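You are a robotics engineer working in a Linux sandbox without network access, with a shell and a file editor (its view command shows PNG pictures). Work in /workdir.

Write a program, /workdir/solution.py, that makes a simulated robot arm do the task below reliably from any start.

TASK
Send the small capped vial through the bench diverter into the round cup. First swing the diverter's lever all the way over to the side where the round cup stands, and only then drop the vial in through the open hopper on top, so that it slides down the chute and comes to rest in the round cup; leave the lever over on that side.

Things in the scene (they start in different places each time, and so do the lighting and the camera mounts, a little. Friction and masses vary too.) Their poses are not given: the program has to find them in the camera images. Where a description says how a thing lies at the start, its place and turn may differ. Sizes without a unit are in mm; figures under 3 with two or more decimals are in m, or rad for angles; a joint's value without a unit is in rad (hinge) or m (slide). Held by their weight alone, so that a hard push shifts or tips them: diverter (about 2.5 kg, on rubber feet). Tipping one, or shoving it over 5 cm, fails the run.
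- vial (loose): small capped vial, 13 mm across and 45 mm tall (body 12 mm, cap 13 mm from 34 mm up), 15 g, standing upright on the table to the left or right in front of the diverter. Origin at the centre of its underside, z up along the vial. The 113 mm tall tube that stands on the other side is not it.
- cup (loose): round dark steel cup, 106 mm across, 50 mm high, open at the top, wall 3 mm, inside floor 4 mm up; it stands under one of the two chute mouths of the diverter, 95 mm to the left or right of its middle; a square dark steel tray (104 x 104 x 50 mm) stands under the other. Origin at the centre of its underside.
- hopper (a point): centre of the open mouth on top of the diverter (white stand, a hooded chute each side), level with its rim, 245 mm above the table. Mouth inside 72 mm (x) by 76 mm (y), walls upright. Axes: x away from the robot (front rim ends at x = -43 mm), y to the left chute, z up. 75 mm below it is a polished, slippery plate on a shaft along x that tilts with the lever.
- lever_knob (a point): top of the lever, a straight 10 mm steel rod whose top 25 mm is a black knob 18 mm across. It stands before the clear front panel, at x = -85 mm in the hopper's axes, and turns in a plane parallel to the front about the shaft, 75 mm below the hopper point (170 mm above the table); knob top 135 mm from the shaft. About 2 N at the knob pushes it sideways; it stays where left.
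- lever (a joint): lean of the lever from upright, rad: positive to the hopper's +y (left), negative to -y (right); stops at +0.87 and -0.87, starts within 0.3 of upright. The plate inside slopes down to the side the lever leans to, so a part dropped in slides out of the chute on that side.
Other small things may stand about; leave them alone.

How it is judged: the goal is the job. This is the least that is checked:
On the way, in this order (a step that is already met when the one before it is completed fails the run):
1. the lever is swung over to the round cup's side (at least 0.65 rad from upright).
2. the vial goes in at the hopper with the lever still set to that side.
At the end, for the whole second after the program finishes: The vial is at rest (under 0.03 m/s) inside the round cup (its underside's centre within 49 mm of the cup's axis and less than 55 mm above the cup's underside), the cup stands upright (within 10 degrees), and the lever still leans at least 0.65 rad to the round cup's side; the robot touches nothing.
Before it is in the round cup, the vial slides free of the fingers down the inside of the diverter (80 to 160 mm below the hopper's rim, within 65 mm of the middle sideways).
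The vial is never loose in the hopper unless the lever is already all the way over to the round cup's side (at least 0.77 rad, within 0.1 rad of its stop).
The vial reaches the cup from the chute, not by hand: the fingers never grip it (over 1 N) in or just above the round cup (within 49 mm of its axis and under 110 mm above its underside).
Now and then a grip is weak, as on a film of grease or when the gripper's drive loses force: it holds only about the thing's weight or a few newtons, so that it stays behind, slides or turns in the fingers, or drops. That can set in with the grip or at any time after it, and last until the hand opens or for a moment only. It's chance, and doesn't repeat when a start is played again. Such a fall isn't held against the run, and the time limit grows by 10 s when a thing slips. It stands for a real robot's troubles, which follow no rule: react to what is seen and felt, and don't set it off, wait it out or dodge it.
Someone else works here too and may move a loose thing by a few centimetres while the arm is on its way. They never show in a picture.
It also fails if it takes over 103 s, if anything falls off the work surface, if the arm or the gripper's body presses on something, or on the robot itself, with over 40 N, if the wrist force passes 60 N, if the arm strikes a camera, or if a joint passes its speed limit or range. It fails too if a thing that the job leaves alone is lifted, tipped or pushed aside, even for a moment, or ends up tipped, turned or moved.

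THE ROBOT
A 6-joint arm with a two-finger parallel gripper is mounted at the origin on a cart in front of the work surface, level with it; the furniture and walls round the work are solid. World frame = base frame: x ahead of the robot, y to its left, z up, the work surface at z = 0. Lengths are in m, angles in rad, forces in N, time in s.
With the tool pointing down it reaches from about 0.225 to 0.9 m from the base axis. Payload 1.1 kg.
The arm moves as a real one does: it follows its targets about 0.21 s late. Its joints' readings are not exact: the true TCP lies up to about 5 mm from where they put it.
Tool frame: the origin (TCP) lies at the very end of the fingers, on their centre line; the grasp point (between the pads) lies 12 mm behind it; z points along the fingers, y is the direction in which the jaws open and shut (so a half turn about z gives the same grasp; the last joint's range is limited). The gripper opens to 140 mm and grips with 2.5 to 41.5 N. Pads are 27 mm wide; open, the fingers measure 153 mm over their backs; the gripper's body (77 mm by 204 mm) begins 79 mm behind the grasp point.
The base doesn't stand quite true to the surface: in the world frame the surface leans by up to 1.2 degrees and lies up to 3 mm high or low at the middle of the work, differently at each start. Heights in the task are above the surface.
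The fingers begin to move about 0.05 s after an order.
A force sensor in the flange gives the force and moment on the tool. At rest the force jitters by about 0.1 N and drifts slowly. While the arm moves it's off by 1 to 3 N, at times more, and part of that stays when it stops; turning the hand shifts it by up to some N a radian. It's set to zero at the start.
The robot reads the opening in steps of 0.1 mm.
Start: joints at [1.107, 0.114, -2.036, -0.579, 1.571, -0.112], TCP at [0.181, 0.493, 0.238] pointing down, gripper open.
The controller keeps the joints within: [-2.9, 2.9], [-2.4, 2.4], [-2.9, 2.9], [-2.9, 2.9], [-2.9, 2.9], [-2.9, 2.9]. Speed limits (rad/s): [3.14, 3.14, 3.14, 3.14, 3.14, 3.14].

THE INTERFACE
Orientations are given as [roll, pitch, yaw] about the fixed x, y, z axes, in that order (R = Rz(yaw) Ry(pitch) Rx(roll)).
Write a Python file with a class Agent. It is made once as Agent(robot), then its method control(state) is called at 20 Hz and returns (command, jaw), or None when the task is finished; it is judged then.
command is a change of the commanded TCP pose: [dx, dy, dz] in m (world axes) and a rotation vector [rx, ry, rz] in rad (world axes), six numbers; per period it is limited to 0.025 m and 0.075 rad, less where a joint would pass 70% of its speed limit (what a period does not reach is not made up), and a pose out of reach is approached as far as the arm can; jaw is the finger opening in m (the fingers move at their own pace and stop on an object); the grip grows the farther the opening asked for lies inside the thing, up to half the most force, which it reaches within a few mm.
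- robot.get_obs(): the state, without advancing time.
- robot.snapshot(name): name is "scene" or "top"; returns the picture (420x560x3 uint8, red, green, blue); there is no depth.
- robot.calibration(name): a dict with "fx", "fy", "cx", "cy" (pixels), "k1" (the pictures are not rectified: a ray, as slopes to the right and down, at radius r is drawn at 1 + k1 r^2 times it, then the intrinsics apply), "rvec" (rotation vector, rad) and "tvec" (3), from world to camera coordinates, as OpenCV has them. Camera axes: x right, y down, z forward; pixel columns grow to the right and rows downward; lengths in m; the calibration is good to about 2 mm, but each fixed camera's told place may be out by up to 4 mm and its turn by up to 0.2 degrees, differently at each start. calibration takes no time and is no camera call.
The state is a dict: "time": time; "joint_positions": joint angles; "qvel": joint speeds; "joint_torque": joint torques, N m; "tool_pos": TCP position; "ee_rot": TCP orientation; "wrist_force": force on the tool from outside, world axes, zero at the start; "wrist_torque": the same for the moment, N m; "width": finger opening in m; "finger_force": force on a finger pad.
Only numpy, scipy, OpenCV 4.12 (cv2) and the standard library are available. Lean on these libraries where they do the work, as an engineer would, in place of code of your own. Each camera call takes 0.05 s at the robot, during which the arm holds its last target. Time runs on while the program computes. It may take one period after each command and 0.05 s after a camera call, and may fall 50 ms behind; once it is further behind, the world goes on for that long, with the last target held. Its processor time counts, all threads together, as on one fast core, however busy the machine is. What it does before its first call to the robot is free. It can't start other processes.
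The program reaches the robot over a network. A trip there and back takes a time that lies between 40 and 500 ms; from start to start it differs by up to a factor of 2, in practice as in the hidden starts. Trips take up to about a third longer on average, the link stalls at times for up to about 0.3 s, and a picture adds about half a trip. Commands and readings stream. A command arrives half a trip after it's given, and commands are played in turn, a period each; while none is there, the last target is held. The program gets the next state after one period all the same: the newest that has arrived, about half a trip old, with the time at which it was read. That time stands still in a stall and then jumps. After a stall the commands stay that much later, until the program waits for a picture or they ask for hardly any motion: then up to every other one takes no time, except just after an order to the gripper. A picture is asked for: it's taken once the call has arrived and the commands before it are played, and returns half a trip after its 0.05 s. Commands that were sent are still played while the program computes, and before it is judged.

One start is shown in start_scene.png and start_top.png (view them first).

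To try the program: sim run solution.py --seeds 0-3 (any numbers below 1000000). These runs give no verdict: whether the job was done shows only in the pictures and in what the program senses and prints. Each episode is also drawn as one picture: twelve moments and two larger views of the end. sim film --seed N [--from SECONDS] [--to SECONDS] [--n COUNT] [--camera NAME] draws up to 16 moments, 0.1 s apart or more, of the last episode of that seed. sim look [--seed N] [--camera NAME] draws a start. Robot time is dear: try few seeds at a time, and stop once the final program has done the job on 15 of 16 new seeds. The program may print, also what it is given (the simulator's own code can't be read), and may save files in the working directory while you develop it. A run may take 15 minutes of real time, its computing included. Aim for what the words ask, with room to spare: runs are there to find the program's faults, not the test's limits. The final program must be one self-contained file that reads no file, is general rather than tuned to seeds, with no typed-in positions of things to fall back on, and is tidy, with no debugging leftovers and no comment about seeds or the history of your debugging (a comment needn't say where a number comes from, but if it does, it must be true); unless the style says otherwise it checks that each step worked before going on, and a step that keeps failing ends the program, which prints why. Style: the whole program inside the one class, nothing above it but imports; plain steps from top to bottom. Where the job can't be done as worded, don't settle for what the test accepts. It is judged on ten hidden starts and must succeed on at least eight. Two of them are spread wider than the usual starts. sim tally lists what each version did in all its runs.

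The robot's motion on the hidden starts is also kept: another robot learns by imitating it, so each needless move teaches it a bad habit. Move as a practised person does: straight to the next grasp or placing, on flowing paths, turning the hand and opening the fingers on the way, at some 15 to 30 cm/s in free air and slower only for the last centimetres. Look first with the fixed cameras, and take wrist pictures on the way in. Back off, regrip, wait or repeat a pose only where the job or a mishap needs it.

View /workdir/start_scene.png

View /workdir/start_top.png

```bash
cd /workdir; ls -la; sim --help; sim run --help; sim look --help; sim film --help; nproc; python3 -V
```

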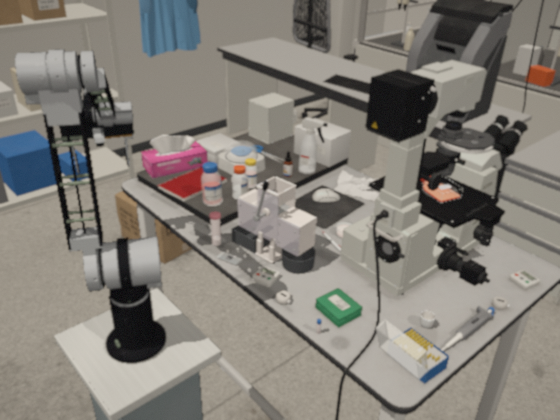

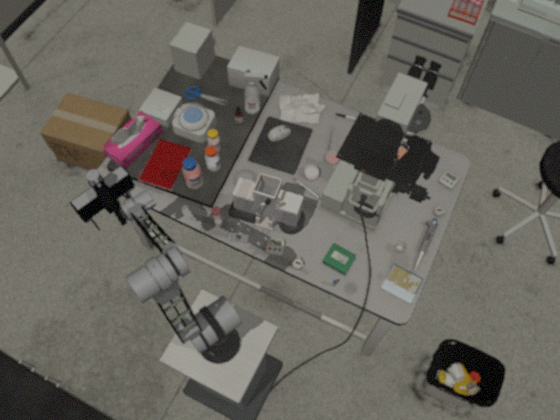

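```text
total 732
drwxr-xr-x  3 agent agent   4096 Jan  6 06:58 .
drwxr-xr-x 23 root  root    4096 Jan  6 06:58 ..
drwxr-xr-x  2 agent agent   4096 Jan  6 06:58 pics
-rw-r--r--  1 agent agent 332017 Jan  1  1970 start_scene.png
-rw-r--r--  1 agent agent 401276 Jan  1  1970 start_top.png
usage: sim [-h] {run,look,film,tally} ...

positional arguments:
  {run,look,film,tally}

options:
  -h, --help            show this help message and exit
usage: sim run [-h] [--seeds SEEDS] [--film] program

positional arguments:
  program

options:
  -h, --help     show this help message and exit
  --seeds SEEDS
  --film
usage: sim look [-h] [--seed SEED] [--camera CAMERA]

options:
  -h, --help       show this help message and exit
  --seed SEED
  --camera CAMERA
usage: sim film [-h] [--seed SEED] [--from START] [--to STOP] [--n N]
                [--camera CAMERA]

options:
  -h, --help       show this help message and exit
  --seed SEED
  --from START
  --to STOP
  --n N
  --camera CAMERA
4
Python 3.13.15
```

```bash
cd /workdir; python3 -c "
import cv2
a=cv2.imread('start_scene.png');b=cv2.imread('start_top.png');print(a.shape)
a=cv2.resize(a[160:320,190:350],None,fx=5,fy=5,interpolation=cv2.INTER_CUBIC)
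b=cv2.resize(b[145:305,190:350],None,fx=5,fy=5,interpolation=cv2.INTER_CUBIC)
cv2.imwrite('z.png',cv2.hconcat([a,b]))"; sim look --seed 1; sim look --seed 2 --camera top; ls pics; sim tally; pip list 2>/dev/null
```

View /workdir/z.png

```text
(420, 560, 3)
picture: /workdir/pics/look_1.png
picture: /workdir/pics/look_2.png
look_1.png
look_2.png
no runs yet
```

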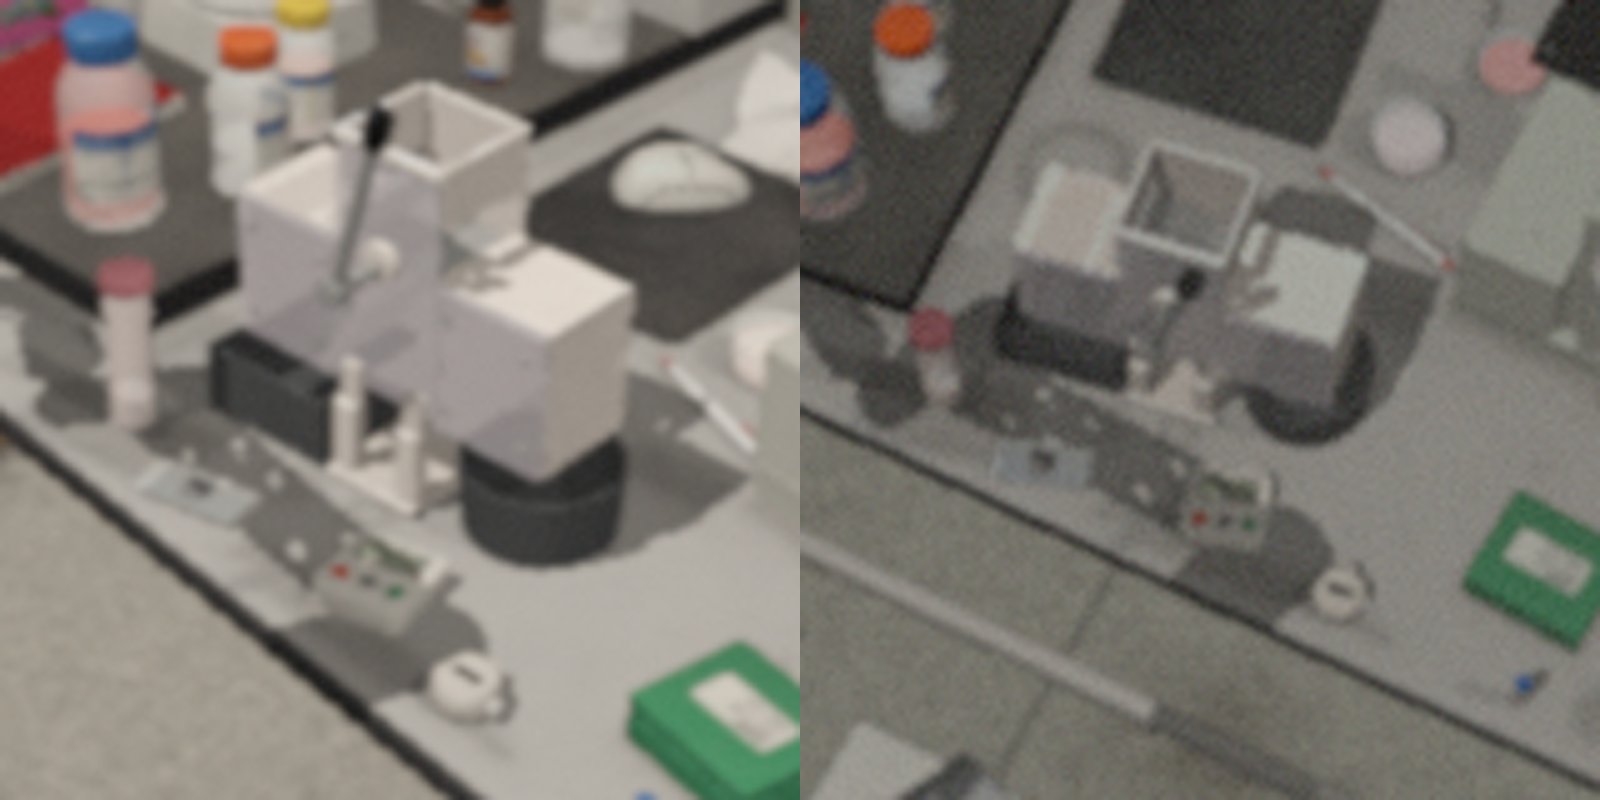

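View /workdir/pics/look_1.png

View /workdir/pics/look_2.png

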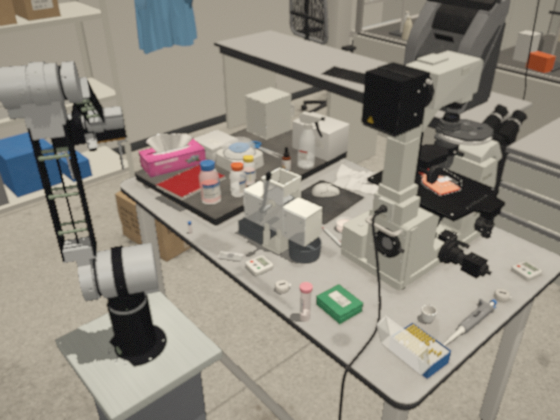

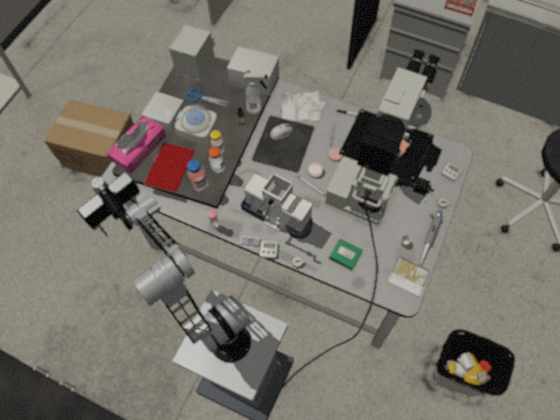

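```bash
cd /workdir; mkdir -p data; cat > cap.py <<'E'
import numpy as np, pickle, time, os
class Agent:
    def __init__(s, robot):
        s.r=robot
        d={'obs':robot.get_obs()}
        for n in('scene','top'):
            d[n+'_cal']=robot.calibration(n)
            d[n]=[robot.snapshot(n) for _ in range(3)]
        d['obs2']=robot.get_obs()
        print(d['obs'],d['obs2']['time'],d['scene_cal'],d['top_cal'])
        print(os.getcwd(), [a for a in dir(robot) if a[0]!='_'])
        pickle.dump(d,open('/workdir/data/c_%d.pkl'%int(time.time()*1000),'wb'))
    def control(s,state): return None
E
time sim run cap.py --seeds 0-1; ls data pics
```

```text
seed 0: ran (4.56 s)
  peaks (forces smoothed over 0.04 s; joint_speed as a share of its limit): {'wrist_N': 0.02, 'joint_speed': 0.0}
  printed:
    {'time': 0.0, 'joint_positions': array([ 1.1069945 ,  0.11381276, -2.03696516, -0.57775688,  1.57080644,
           -0.11202011]), 'qvel': array([ 0.00076782, -0.00055235, -0.00193487, -0.00125067, -0.00143201,
           -0.00036845]), 'joint_torque': array([ 1.87805796e-04, -1.47035315e+01,  1.02169875e+01, -2.19015124e+00,
           -1.70287333e-02,  1.91115961e-02]), 'tool_pos': array([0.18055591, 0.49214992, 0.23772535]), 'ee_rot': array([-3.14133391e+00,  2.20963411e-03,  1.21901488e+00]), 'wrist_force': array([0., 0., 0.]), 'wrist_torque': array([-8.21015035e-05, -1.15519438e-03,  6.98789097e-04]), 'finger_force': 0.0, 'width': 0.13968} 3.05 {'fx': 532.6834628261504, 'fy': 532.6834628261504, 'cx': 283.1884969928373, 'cy': 209.4545321594903, 'k1': 0.017241998654639004, 'rvec': array([ 1.9957844 , -0.7889104 ,  0.39604066]), 'tvec': array([-0.35681875,  0.33507585,  1.37957837])} {'fx': 541.3466066026218, 'fy': 541.3466066026218, 'cx': 284.46492248265173, 'cy': 208.51458645326693, 'k1': -0.10923509661568534, 'rvec': array([ 2.29031649, -1.43381318,  0.34827597]), 'tvec': array([-0.20586039,  0.49660716,  1.89866421])}
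    /workdir ['IKError', 'calibration', 'get_obs', 'snapshot']
seed 1: ran (4.23 s)
  peaks (forces smoothed over 0.04 s; joint_speed as a share of its limit): {'wrist_N': 0.03, 'joint_speed': 0.0}
  printed:
    {'time': 0.0, 'joint_positions': array([ 1.10701471,  0.11382195, -2.03699108, -0.57776263,  1.57081519,
           -0.11199533]), 'qvel': array([-2.70998754e-04,  2.07613586e-04, -1.14029370e-03,  2.04914934e-05,
            1.42461823e-03,  9.57633979e-04]), 'joint_torque': array([ -0.17029521, -14.47034351,  10.35161421,  -2.19870473,
             0.02745973,   0.04442283]), 'tool_pos': array([0.18053959, 0.49214538, 0.23770922]), 'ee_rot': array([-3.14132199e+00,  2.23784986e-03,  1.21901032e+00]), 'wrist_force': array([0., 0., 0.]), 'wrist_torque': array([0.01338936, 0.00892573, 0.00504526]), 'finger_force': 0.0, 'width': 0.13968} 2.7667 {'fx': 532.6834628261504, 'fy': 532.6834628261504, 'cx': 283.1884969928373, 'cy': 209.4545321594903, 'k1': 0.017241998654639004, 'rvec': array([ 2.02136278, -0.77732239,  0.4072603 ]), 'tvec': array([-0.37314958,  0.35035901,  1.36168807])} {'fx': 541.3466066026218, 'fy': 541.3466066026218, 'cx': 284.46492248265173, 'cy': 208.51458645326693, 'k1': -0.10923509661568534, 'rvec': array([ 2.30251815, -1.47201957,  0.3183023 ]), 'tvec': array([-0.1980557 ,  0.46968537,  1.91058954])}
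    /workdir ['IKError', 'calibration', 'get_obs', 'snapshot']
2 run
data:
c_1799218773551.pkl
c_1799218774369.pkl

pics:
look_1.png
look_2.png

real	0m4.499s
user	0m0.021s
sys	0m0.004s
```

```bash
cd /workdir; sed -i '/print(/d' cap.py; rm data/*; time sim run cap.py --seeds 0-23 | grep -v peaks | tr '\n' ' '; ls data | wc -l; ls pics
cat > common.py <<'E'
import numpy as np, cv2, pickle, glob
def load():
    return [pickle.load(open(f,'rb')) for f in sorted(glob.glob('/workdir/data/c_*.pkl'))]
def K(c): return np.array([[c['fx'],0,c['cx']],[0,c['fy'],c['cy']],[0,0,1]])
def proj(c,P):
    P=np.asarray(P,float); R=cv2.Rodrigues(np.asarray(c['rvec']))[0]
    q=P@R.T+c['tvec']; u=q[...,:2]/q[...,2:]
    u=u*(1+c['k1']*(u**2).sum(-1,keepdims=True))
    return u*[c['fx'],c['fy']]+[c['cx'],c['cy']]
def ray(c,uv):
    R=cv2.Rodrigues(np.asarray(c['rvec']))[0]
    u=cv2.undistortPoints(np.array([[uv]],float),K(c),np.array([c['k1'],0,0,0]))[0,0]
    return -R.T@c['tvec'], R.T@np.r_[u,1]
def onz(c,uv,z):
    o,d=ray(c,uv); return o+d*(z-o[2])/d[2]
def ortho(c,im,z,x0,x1,y0,y1,res=0.001):
    xs=np.arange(x1,x0,-res); ys=np.arange(y1,y0,-res)
    X,Y=np.meshgrid(xs,ys,indexing='ij')
    uv=proj(c,np.stack([X,Y,np.full_like(X,z)],-1)).astype(np.float32)
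    return cv2.remap(im,uv[...,0],uv[...,1],cv2.INTER_CUBIC)
E
python3 -c "
from common import *
D=load()
for d in D[:4]:
  for n in('scene','top'): print(ray(d[n+'_cal'],(280,210))[0], onz(d[n+'_cal'],(280,210),0))
for n,sl in (('scene',np.s_[150:350,160:360]),('top',np.s_[130:330,180:380])):
 for k in range(2):
  t=[cv2.resize(d[n][0][sl],None,fx=2.4,fy=2.4,interpolation=cv2.INTER_CUBIC) for d in D[k*12:k*12+12]]
  cv2.imwrite(f'm_{n}{k}.png',cv2.vconcat([cv2.hconcat(t[i*4:i*4+4]) for i in range(3)])[...,::-1])
"
```

View /workdir/m_scene0.png

View /workdir/m_top0.png

View /workdir/m_scene1.png

```text
seed 0: ran (4.56 s) seed 1: ran (4.23 s) seed 2: ran (4.44 s) seed 3: ran (4.46 s) seed 4: ran (5.61 s) seed 5: ran (5.92 s) seed 6: ran (5.9 s) seed 7: ran (5.23 s) seed 8: ran (4.5 s) seed 9: ran (6.04 s) seed 10: ran (4.35 s) seed 11: ran (6.09 s) seed 12: ran (6.3 s) seed 13: ran (4.75 s) seed 14: ran (4.29 s) seed 15: ran (4.13 s) seed 16: ran (5.03 s) seed 17: ran (4.38 s) seed 18: ran (6.73 s) seed 19: ran (5.15 s) seed 20: ran (4.81 s) seed 21: ran (4.33 s) seed 22: ran (5.08 s) seed 23: ran (5.3 s) 24 run 24
look_1.png
look_2.png
[-0.34750981 -0.97583005  1.02136139] [0.69573659 0.23851418 0.        ]
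[-0.27700033 -0.38449958  1.91979522] [0.54238064 0.0542092  0.        ]
[-0.37926437 -1.00586114  0.99359641] [0.67040996 0.22764776 0.        ]
[-0.31027412 -0.39641097  1.90801239] [0.58121899 0.07435756 0.        ]
[-0.38716923 -1.01057587  0.99469865] [0.67280814 0.2182322  0.        ]
[-0.33095792 -0.41992546  1.92395761] [0.56245674 0.06329311 0.        ]
[-0.3946526  -0.99120606  0.99095543] [0.68366963 0.26168556 0.        ]
[-0.34677521 -0.4047608   1.90746778] [0.55836782 0.06548365 0.        ]

real	0m37.557s
user	0m0.018s
sys	0m0.011s
```

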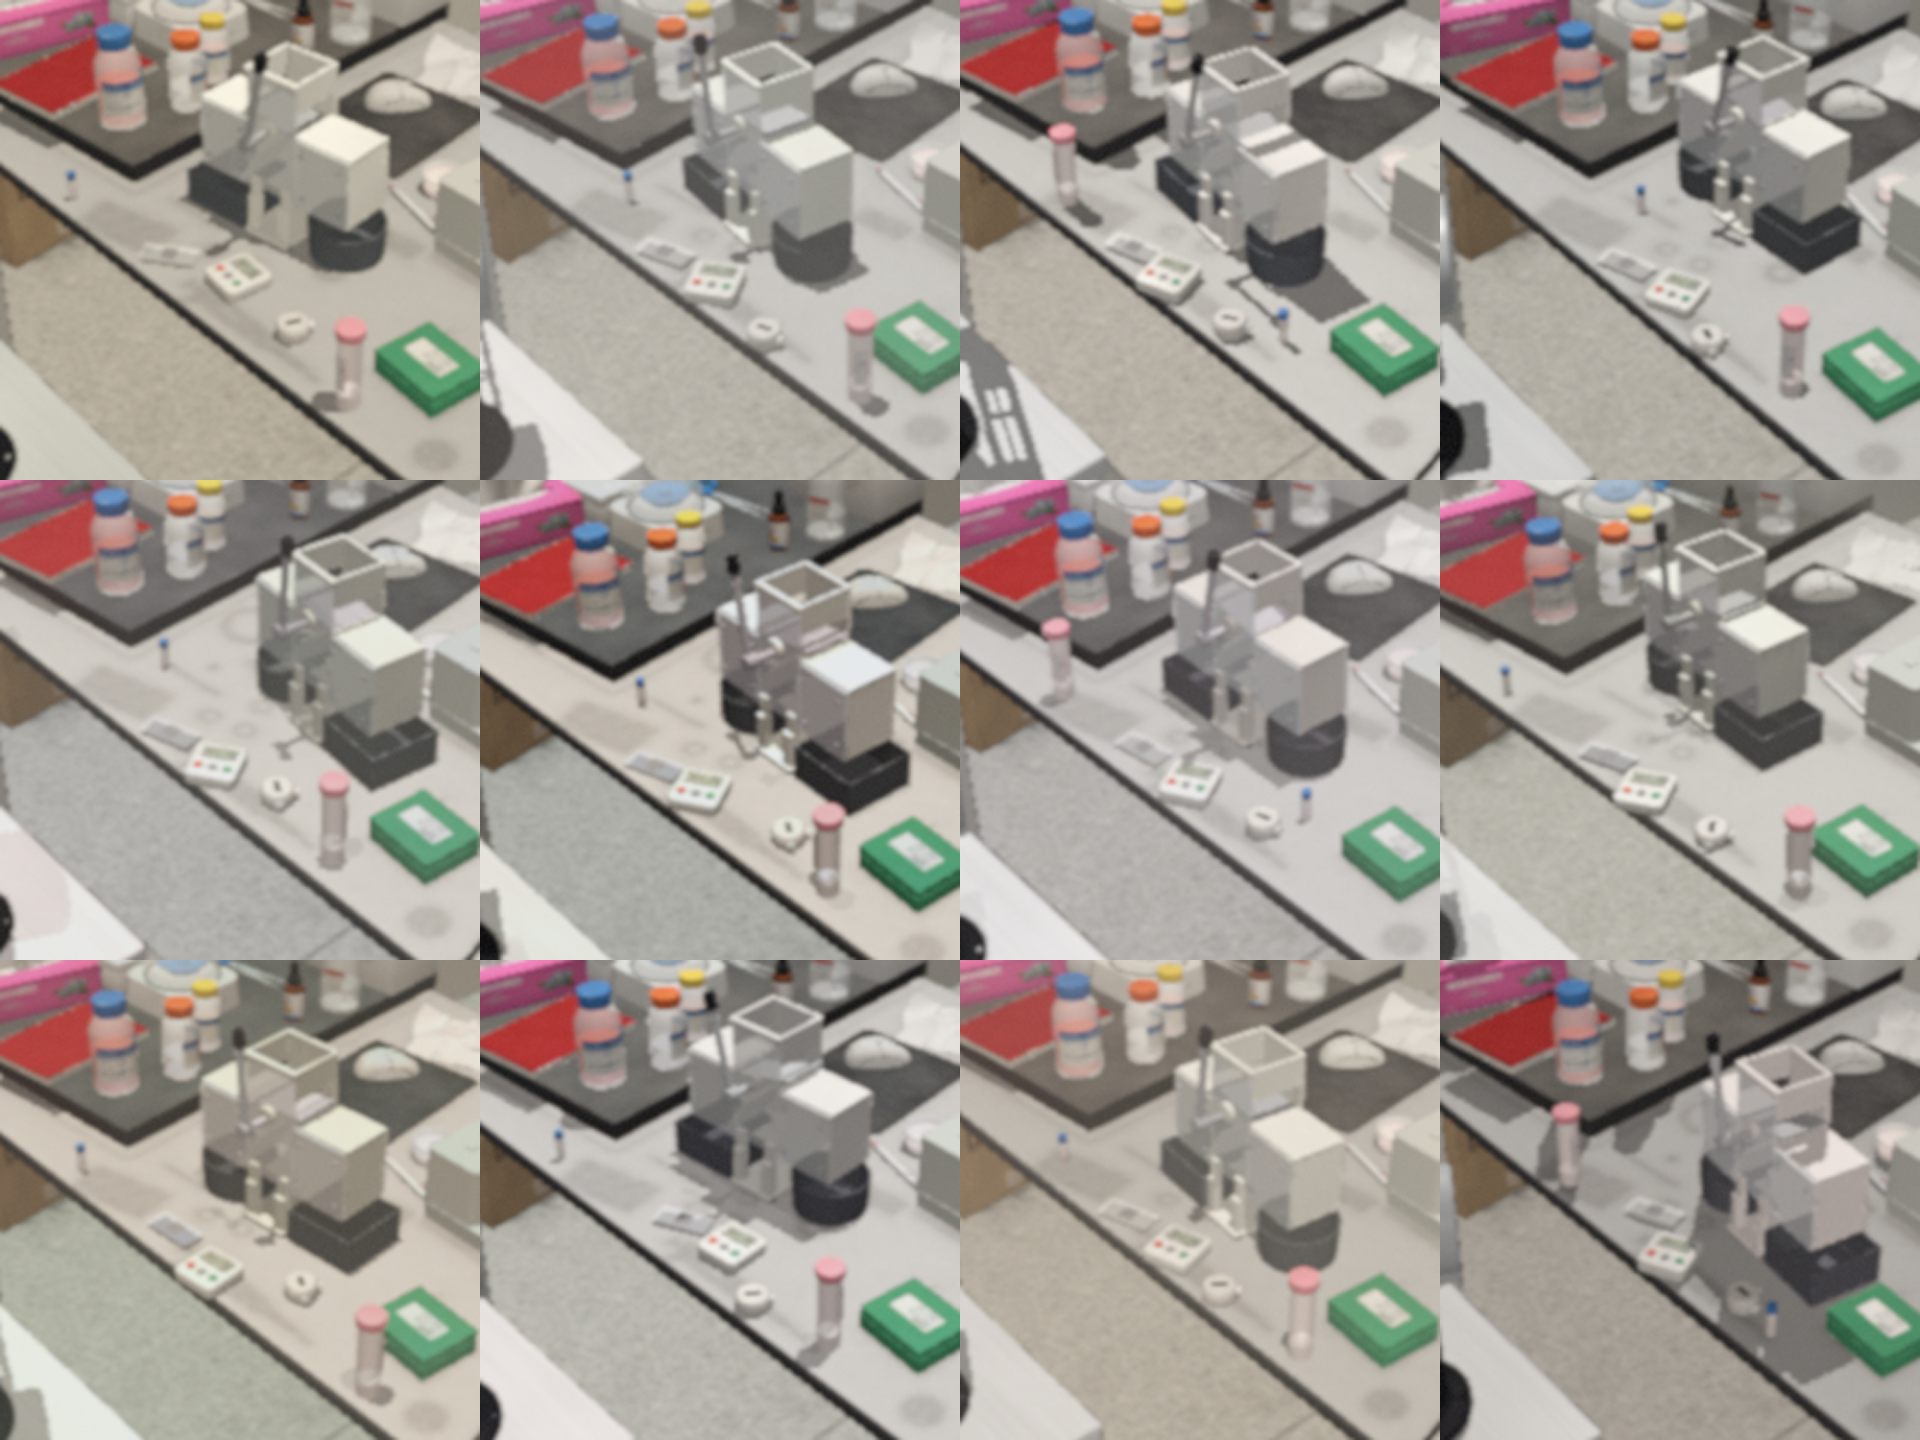

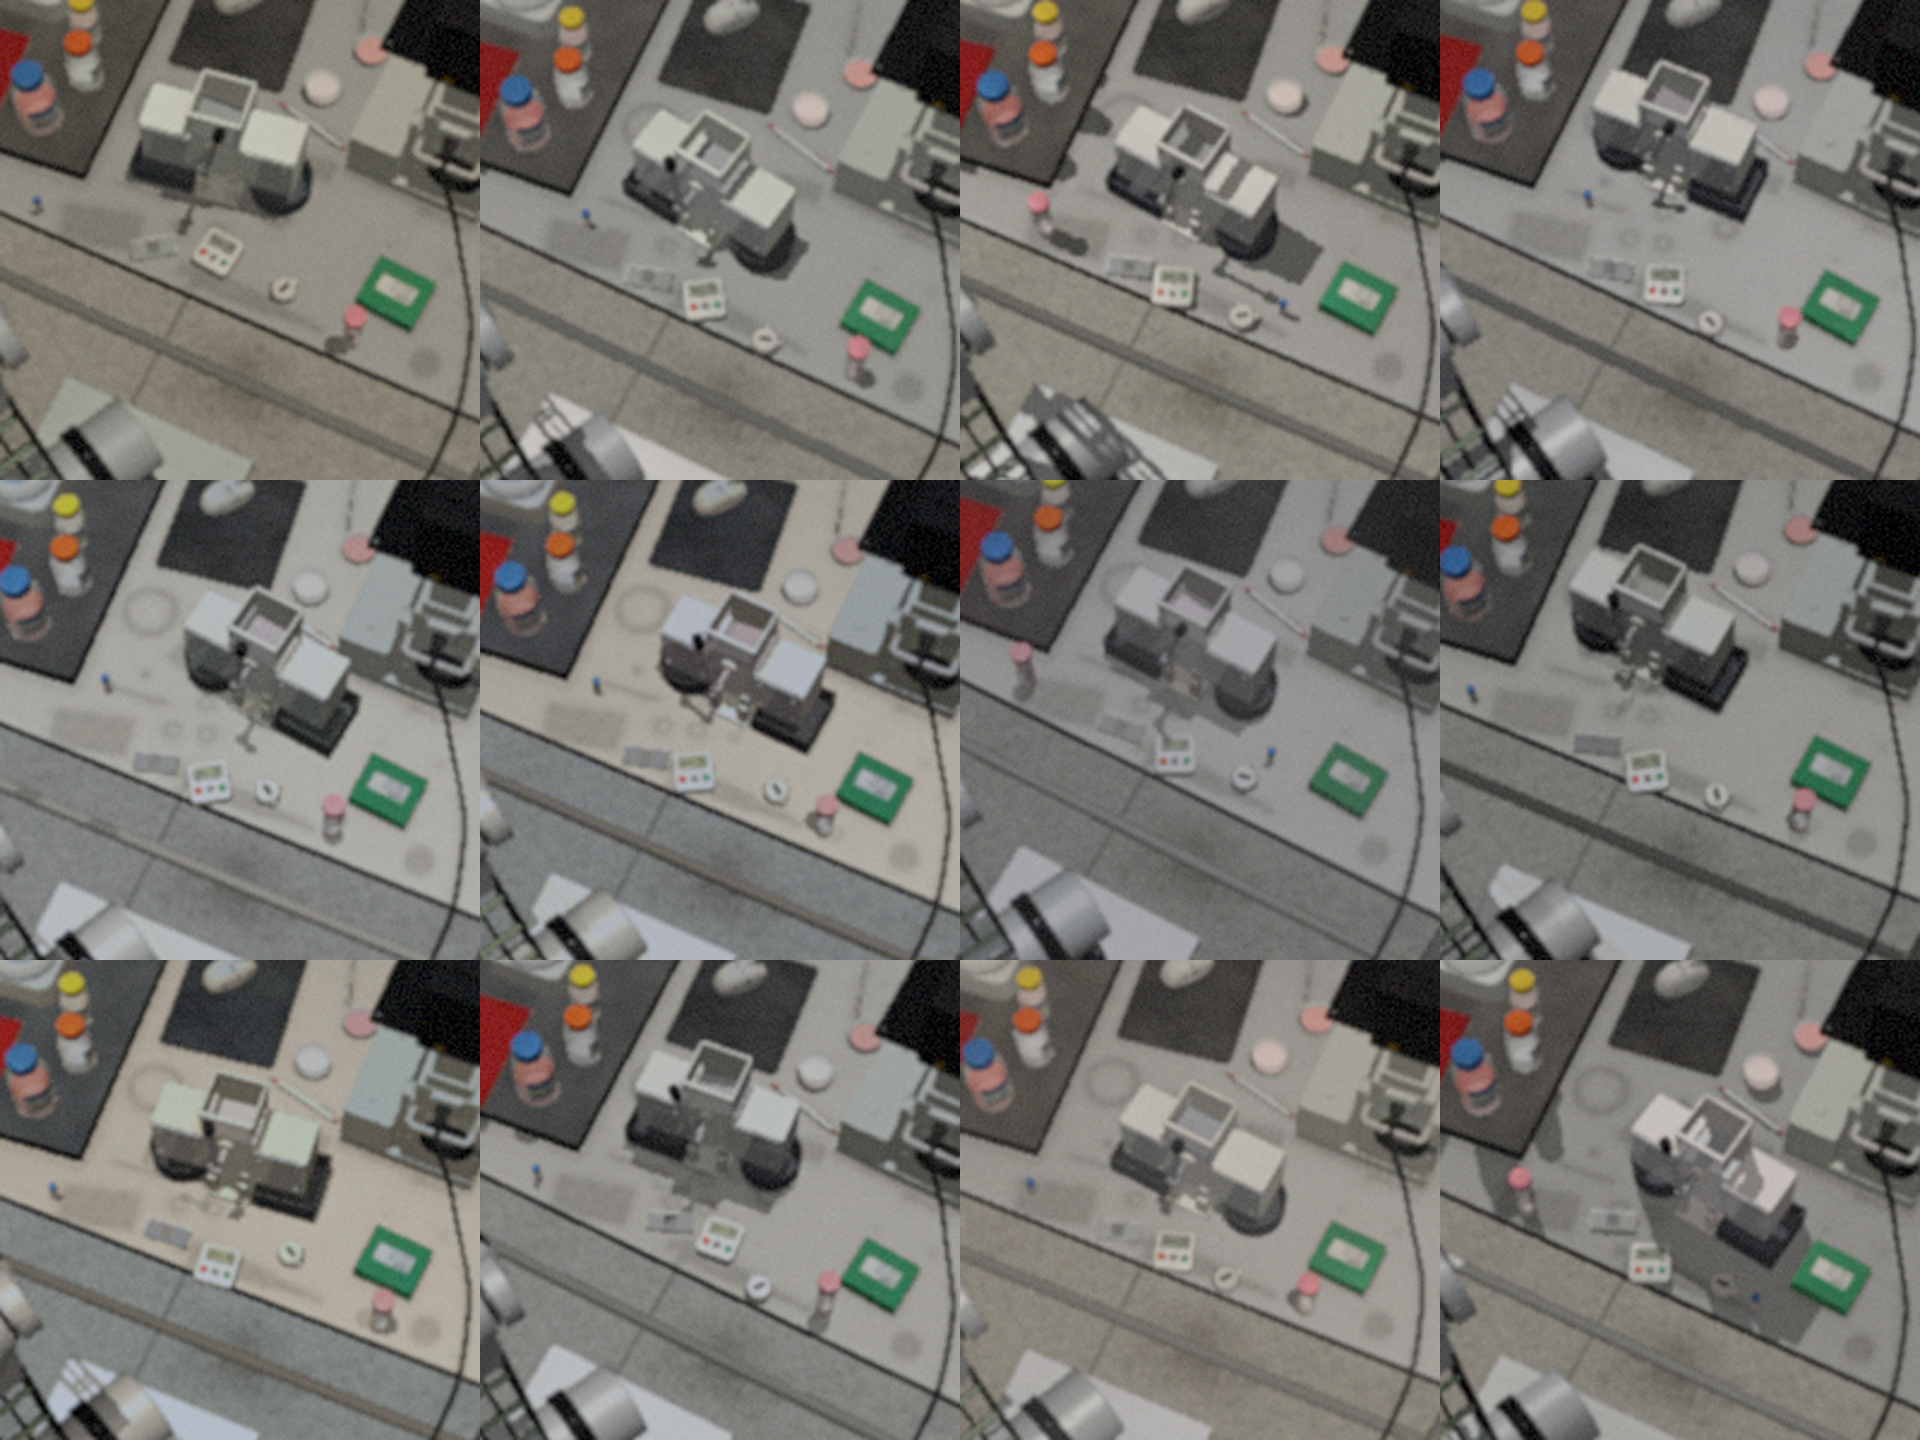

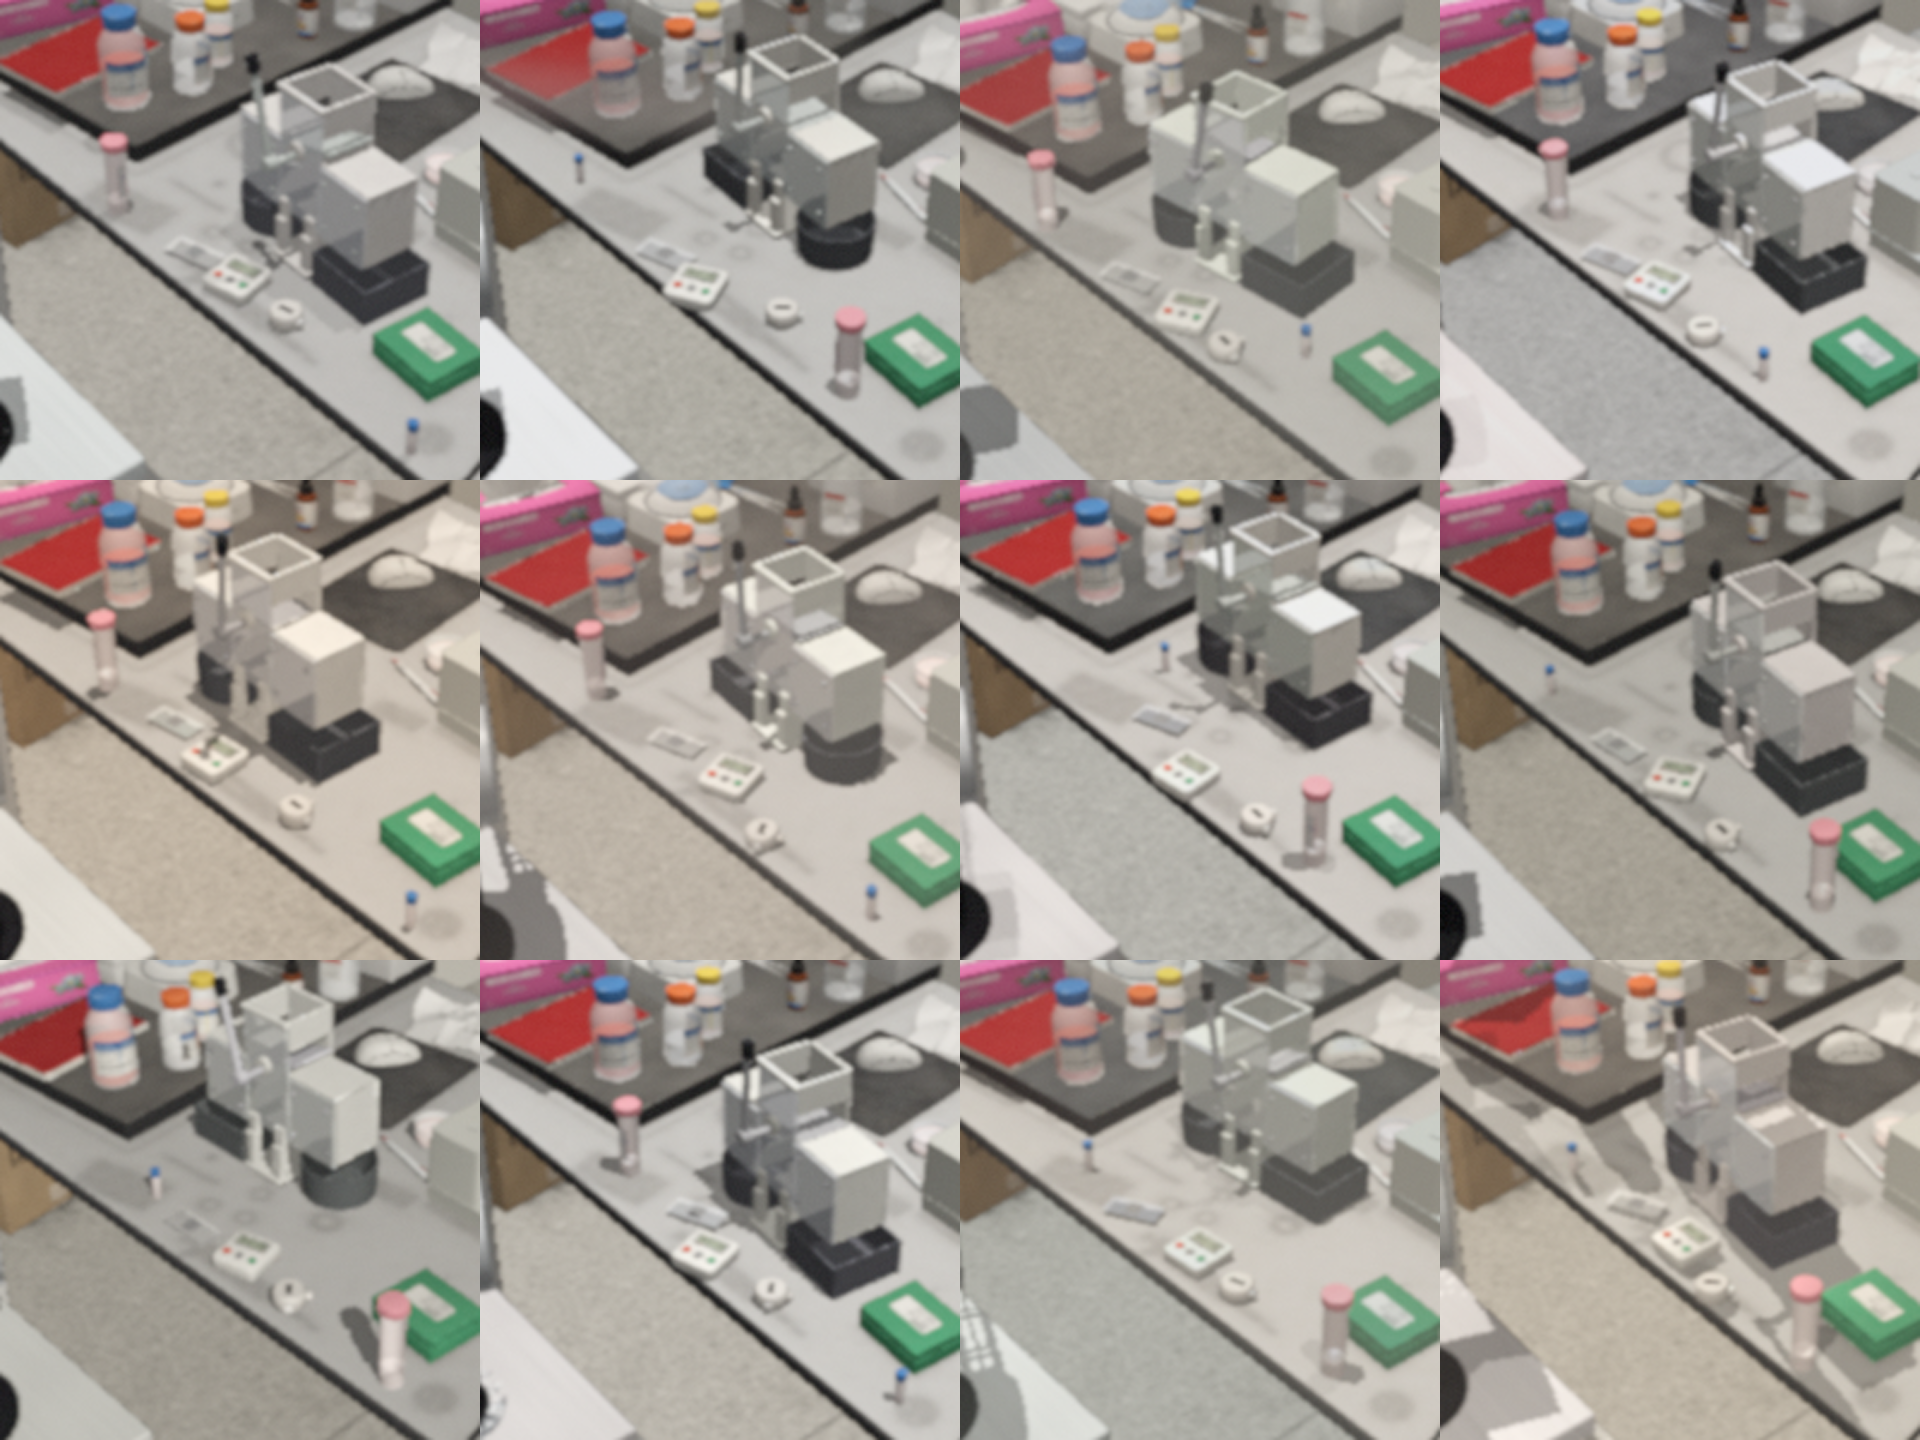

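```bash
cd /workdir; python3 -c "
from common import *
D=load()
rows=[]
for i in (0,3,8,20):
  d=D[i];t=[]
  for n,z in (('scene',.245),('top',.245),('scene',.17),('top',.17)):
    im=np.mean(d[n],0).astype(np.uint8)
    t.append(ortho(d[n+'_cal'],im,z,.35,.7,-.24,.24,.001))
  rows.append(cv2.hconcat(t))
cv2.imwrite('z.png',cv2.vconcat(rows)[...,::-1])
t=[cv2.resize(np.mean(D[i]['scene'],0).astype(np.uint8)[160:280,225:345],None,fx=7,fy=7,interpolation=cv2.INTER_CUBIC) for i in (0,3,20,5)]
cv2.imwrite('z2.png',cv2.vconcat([cv2.hconcat(t[:2]),cv2.hconcat(t[2:])])[...,::-1])
for n in('scene','top'): print(np.std(np.array(D[0][n],float),0,ddof=1).mean())
"
```

View /workdir/z.png

View /workdir/z2.png

```text
0.7161860302848706
2.322891952115297
```

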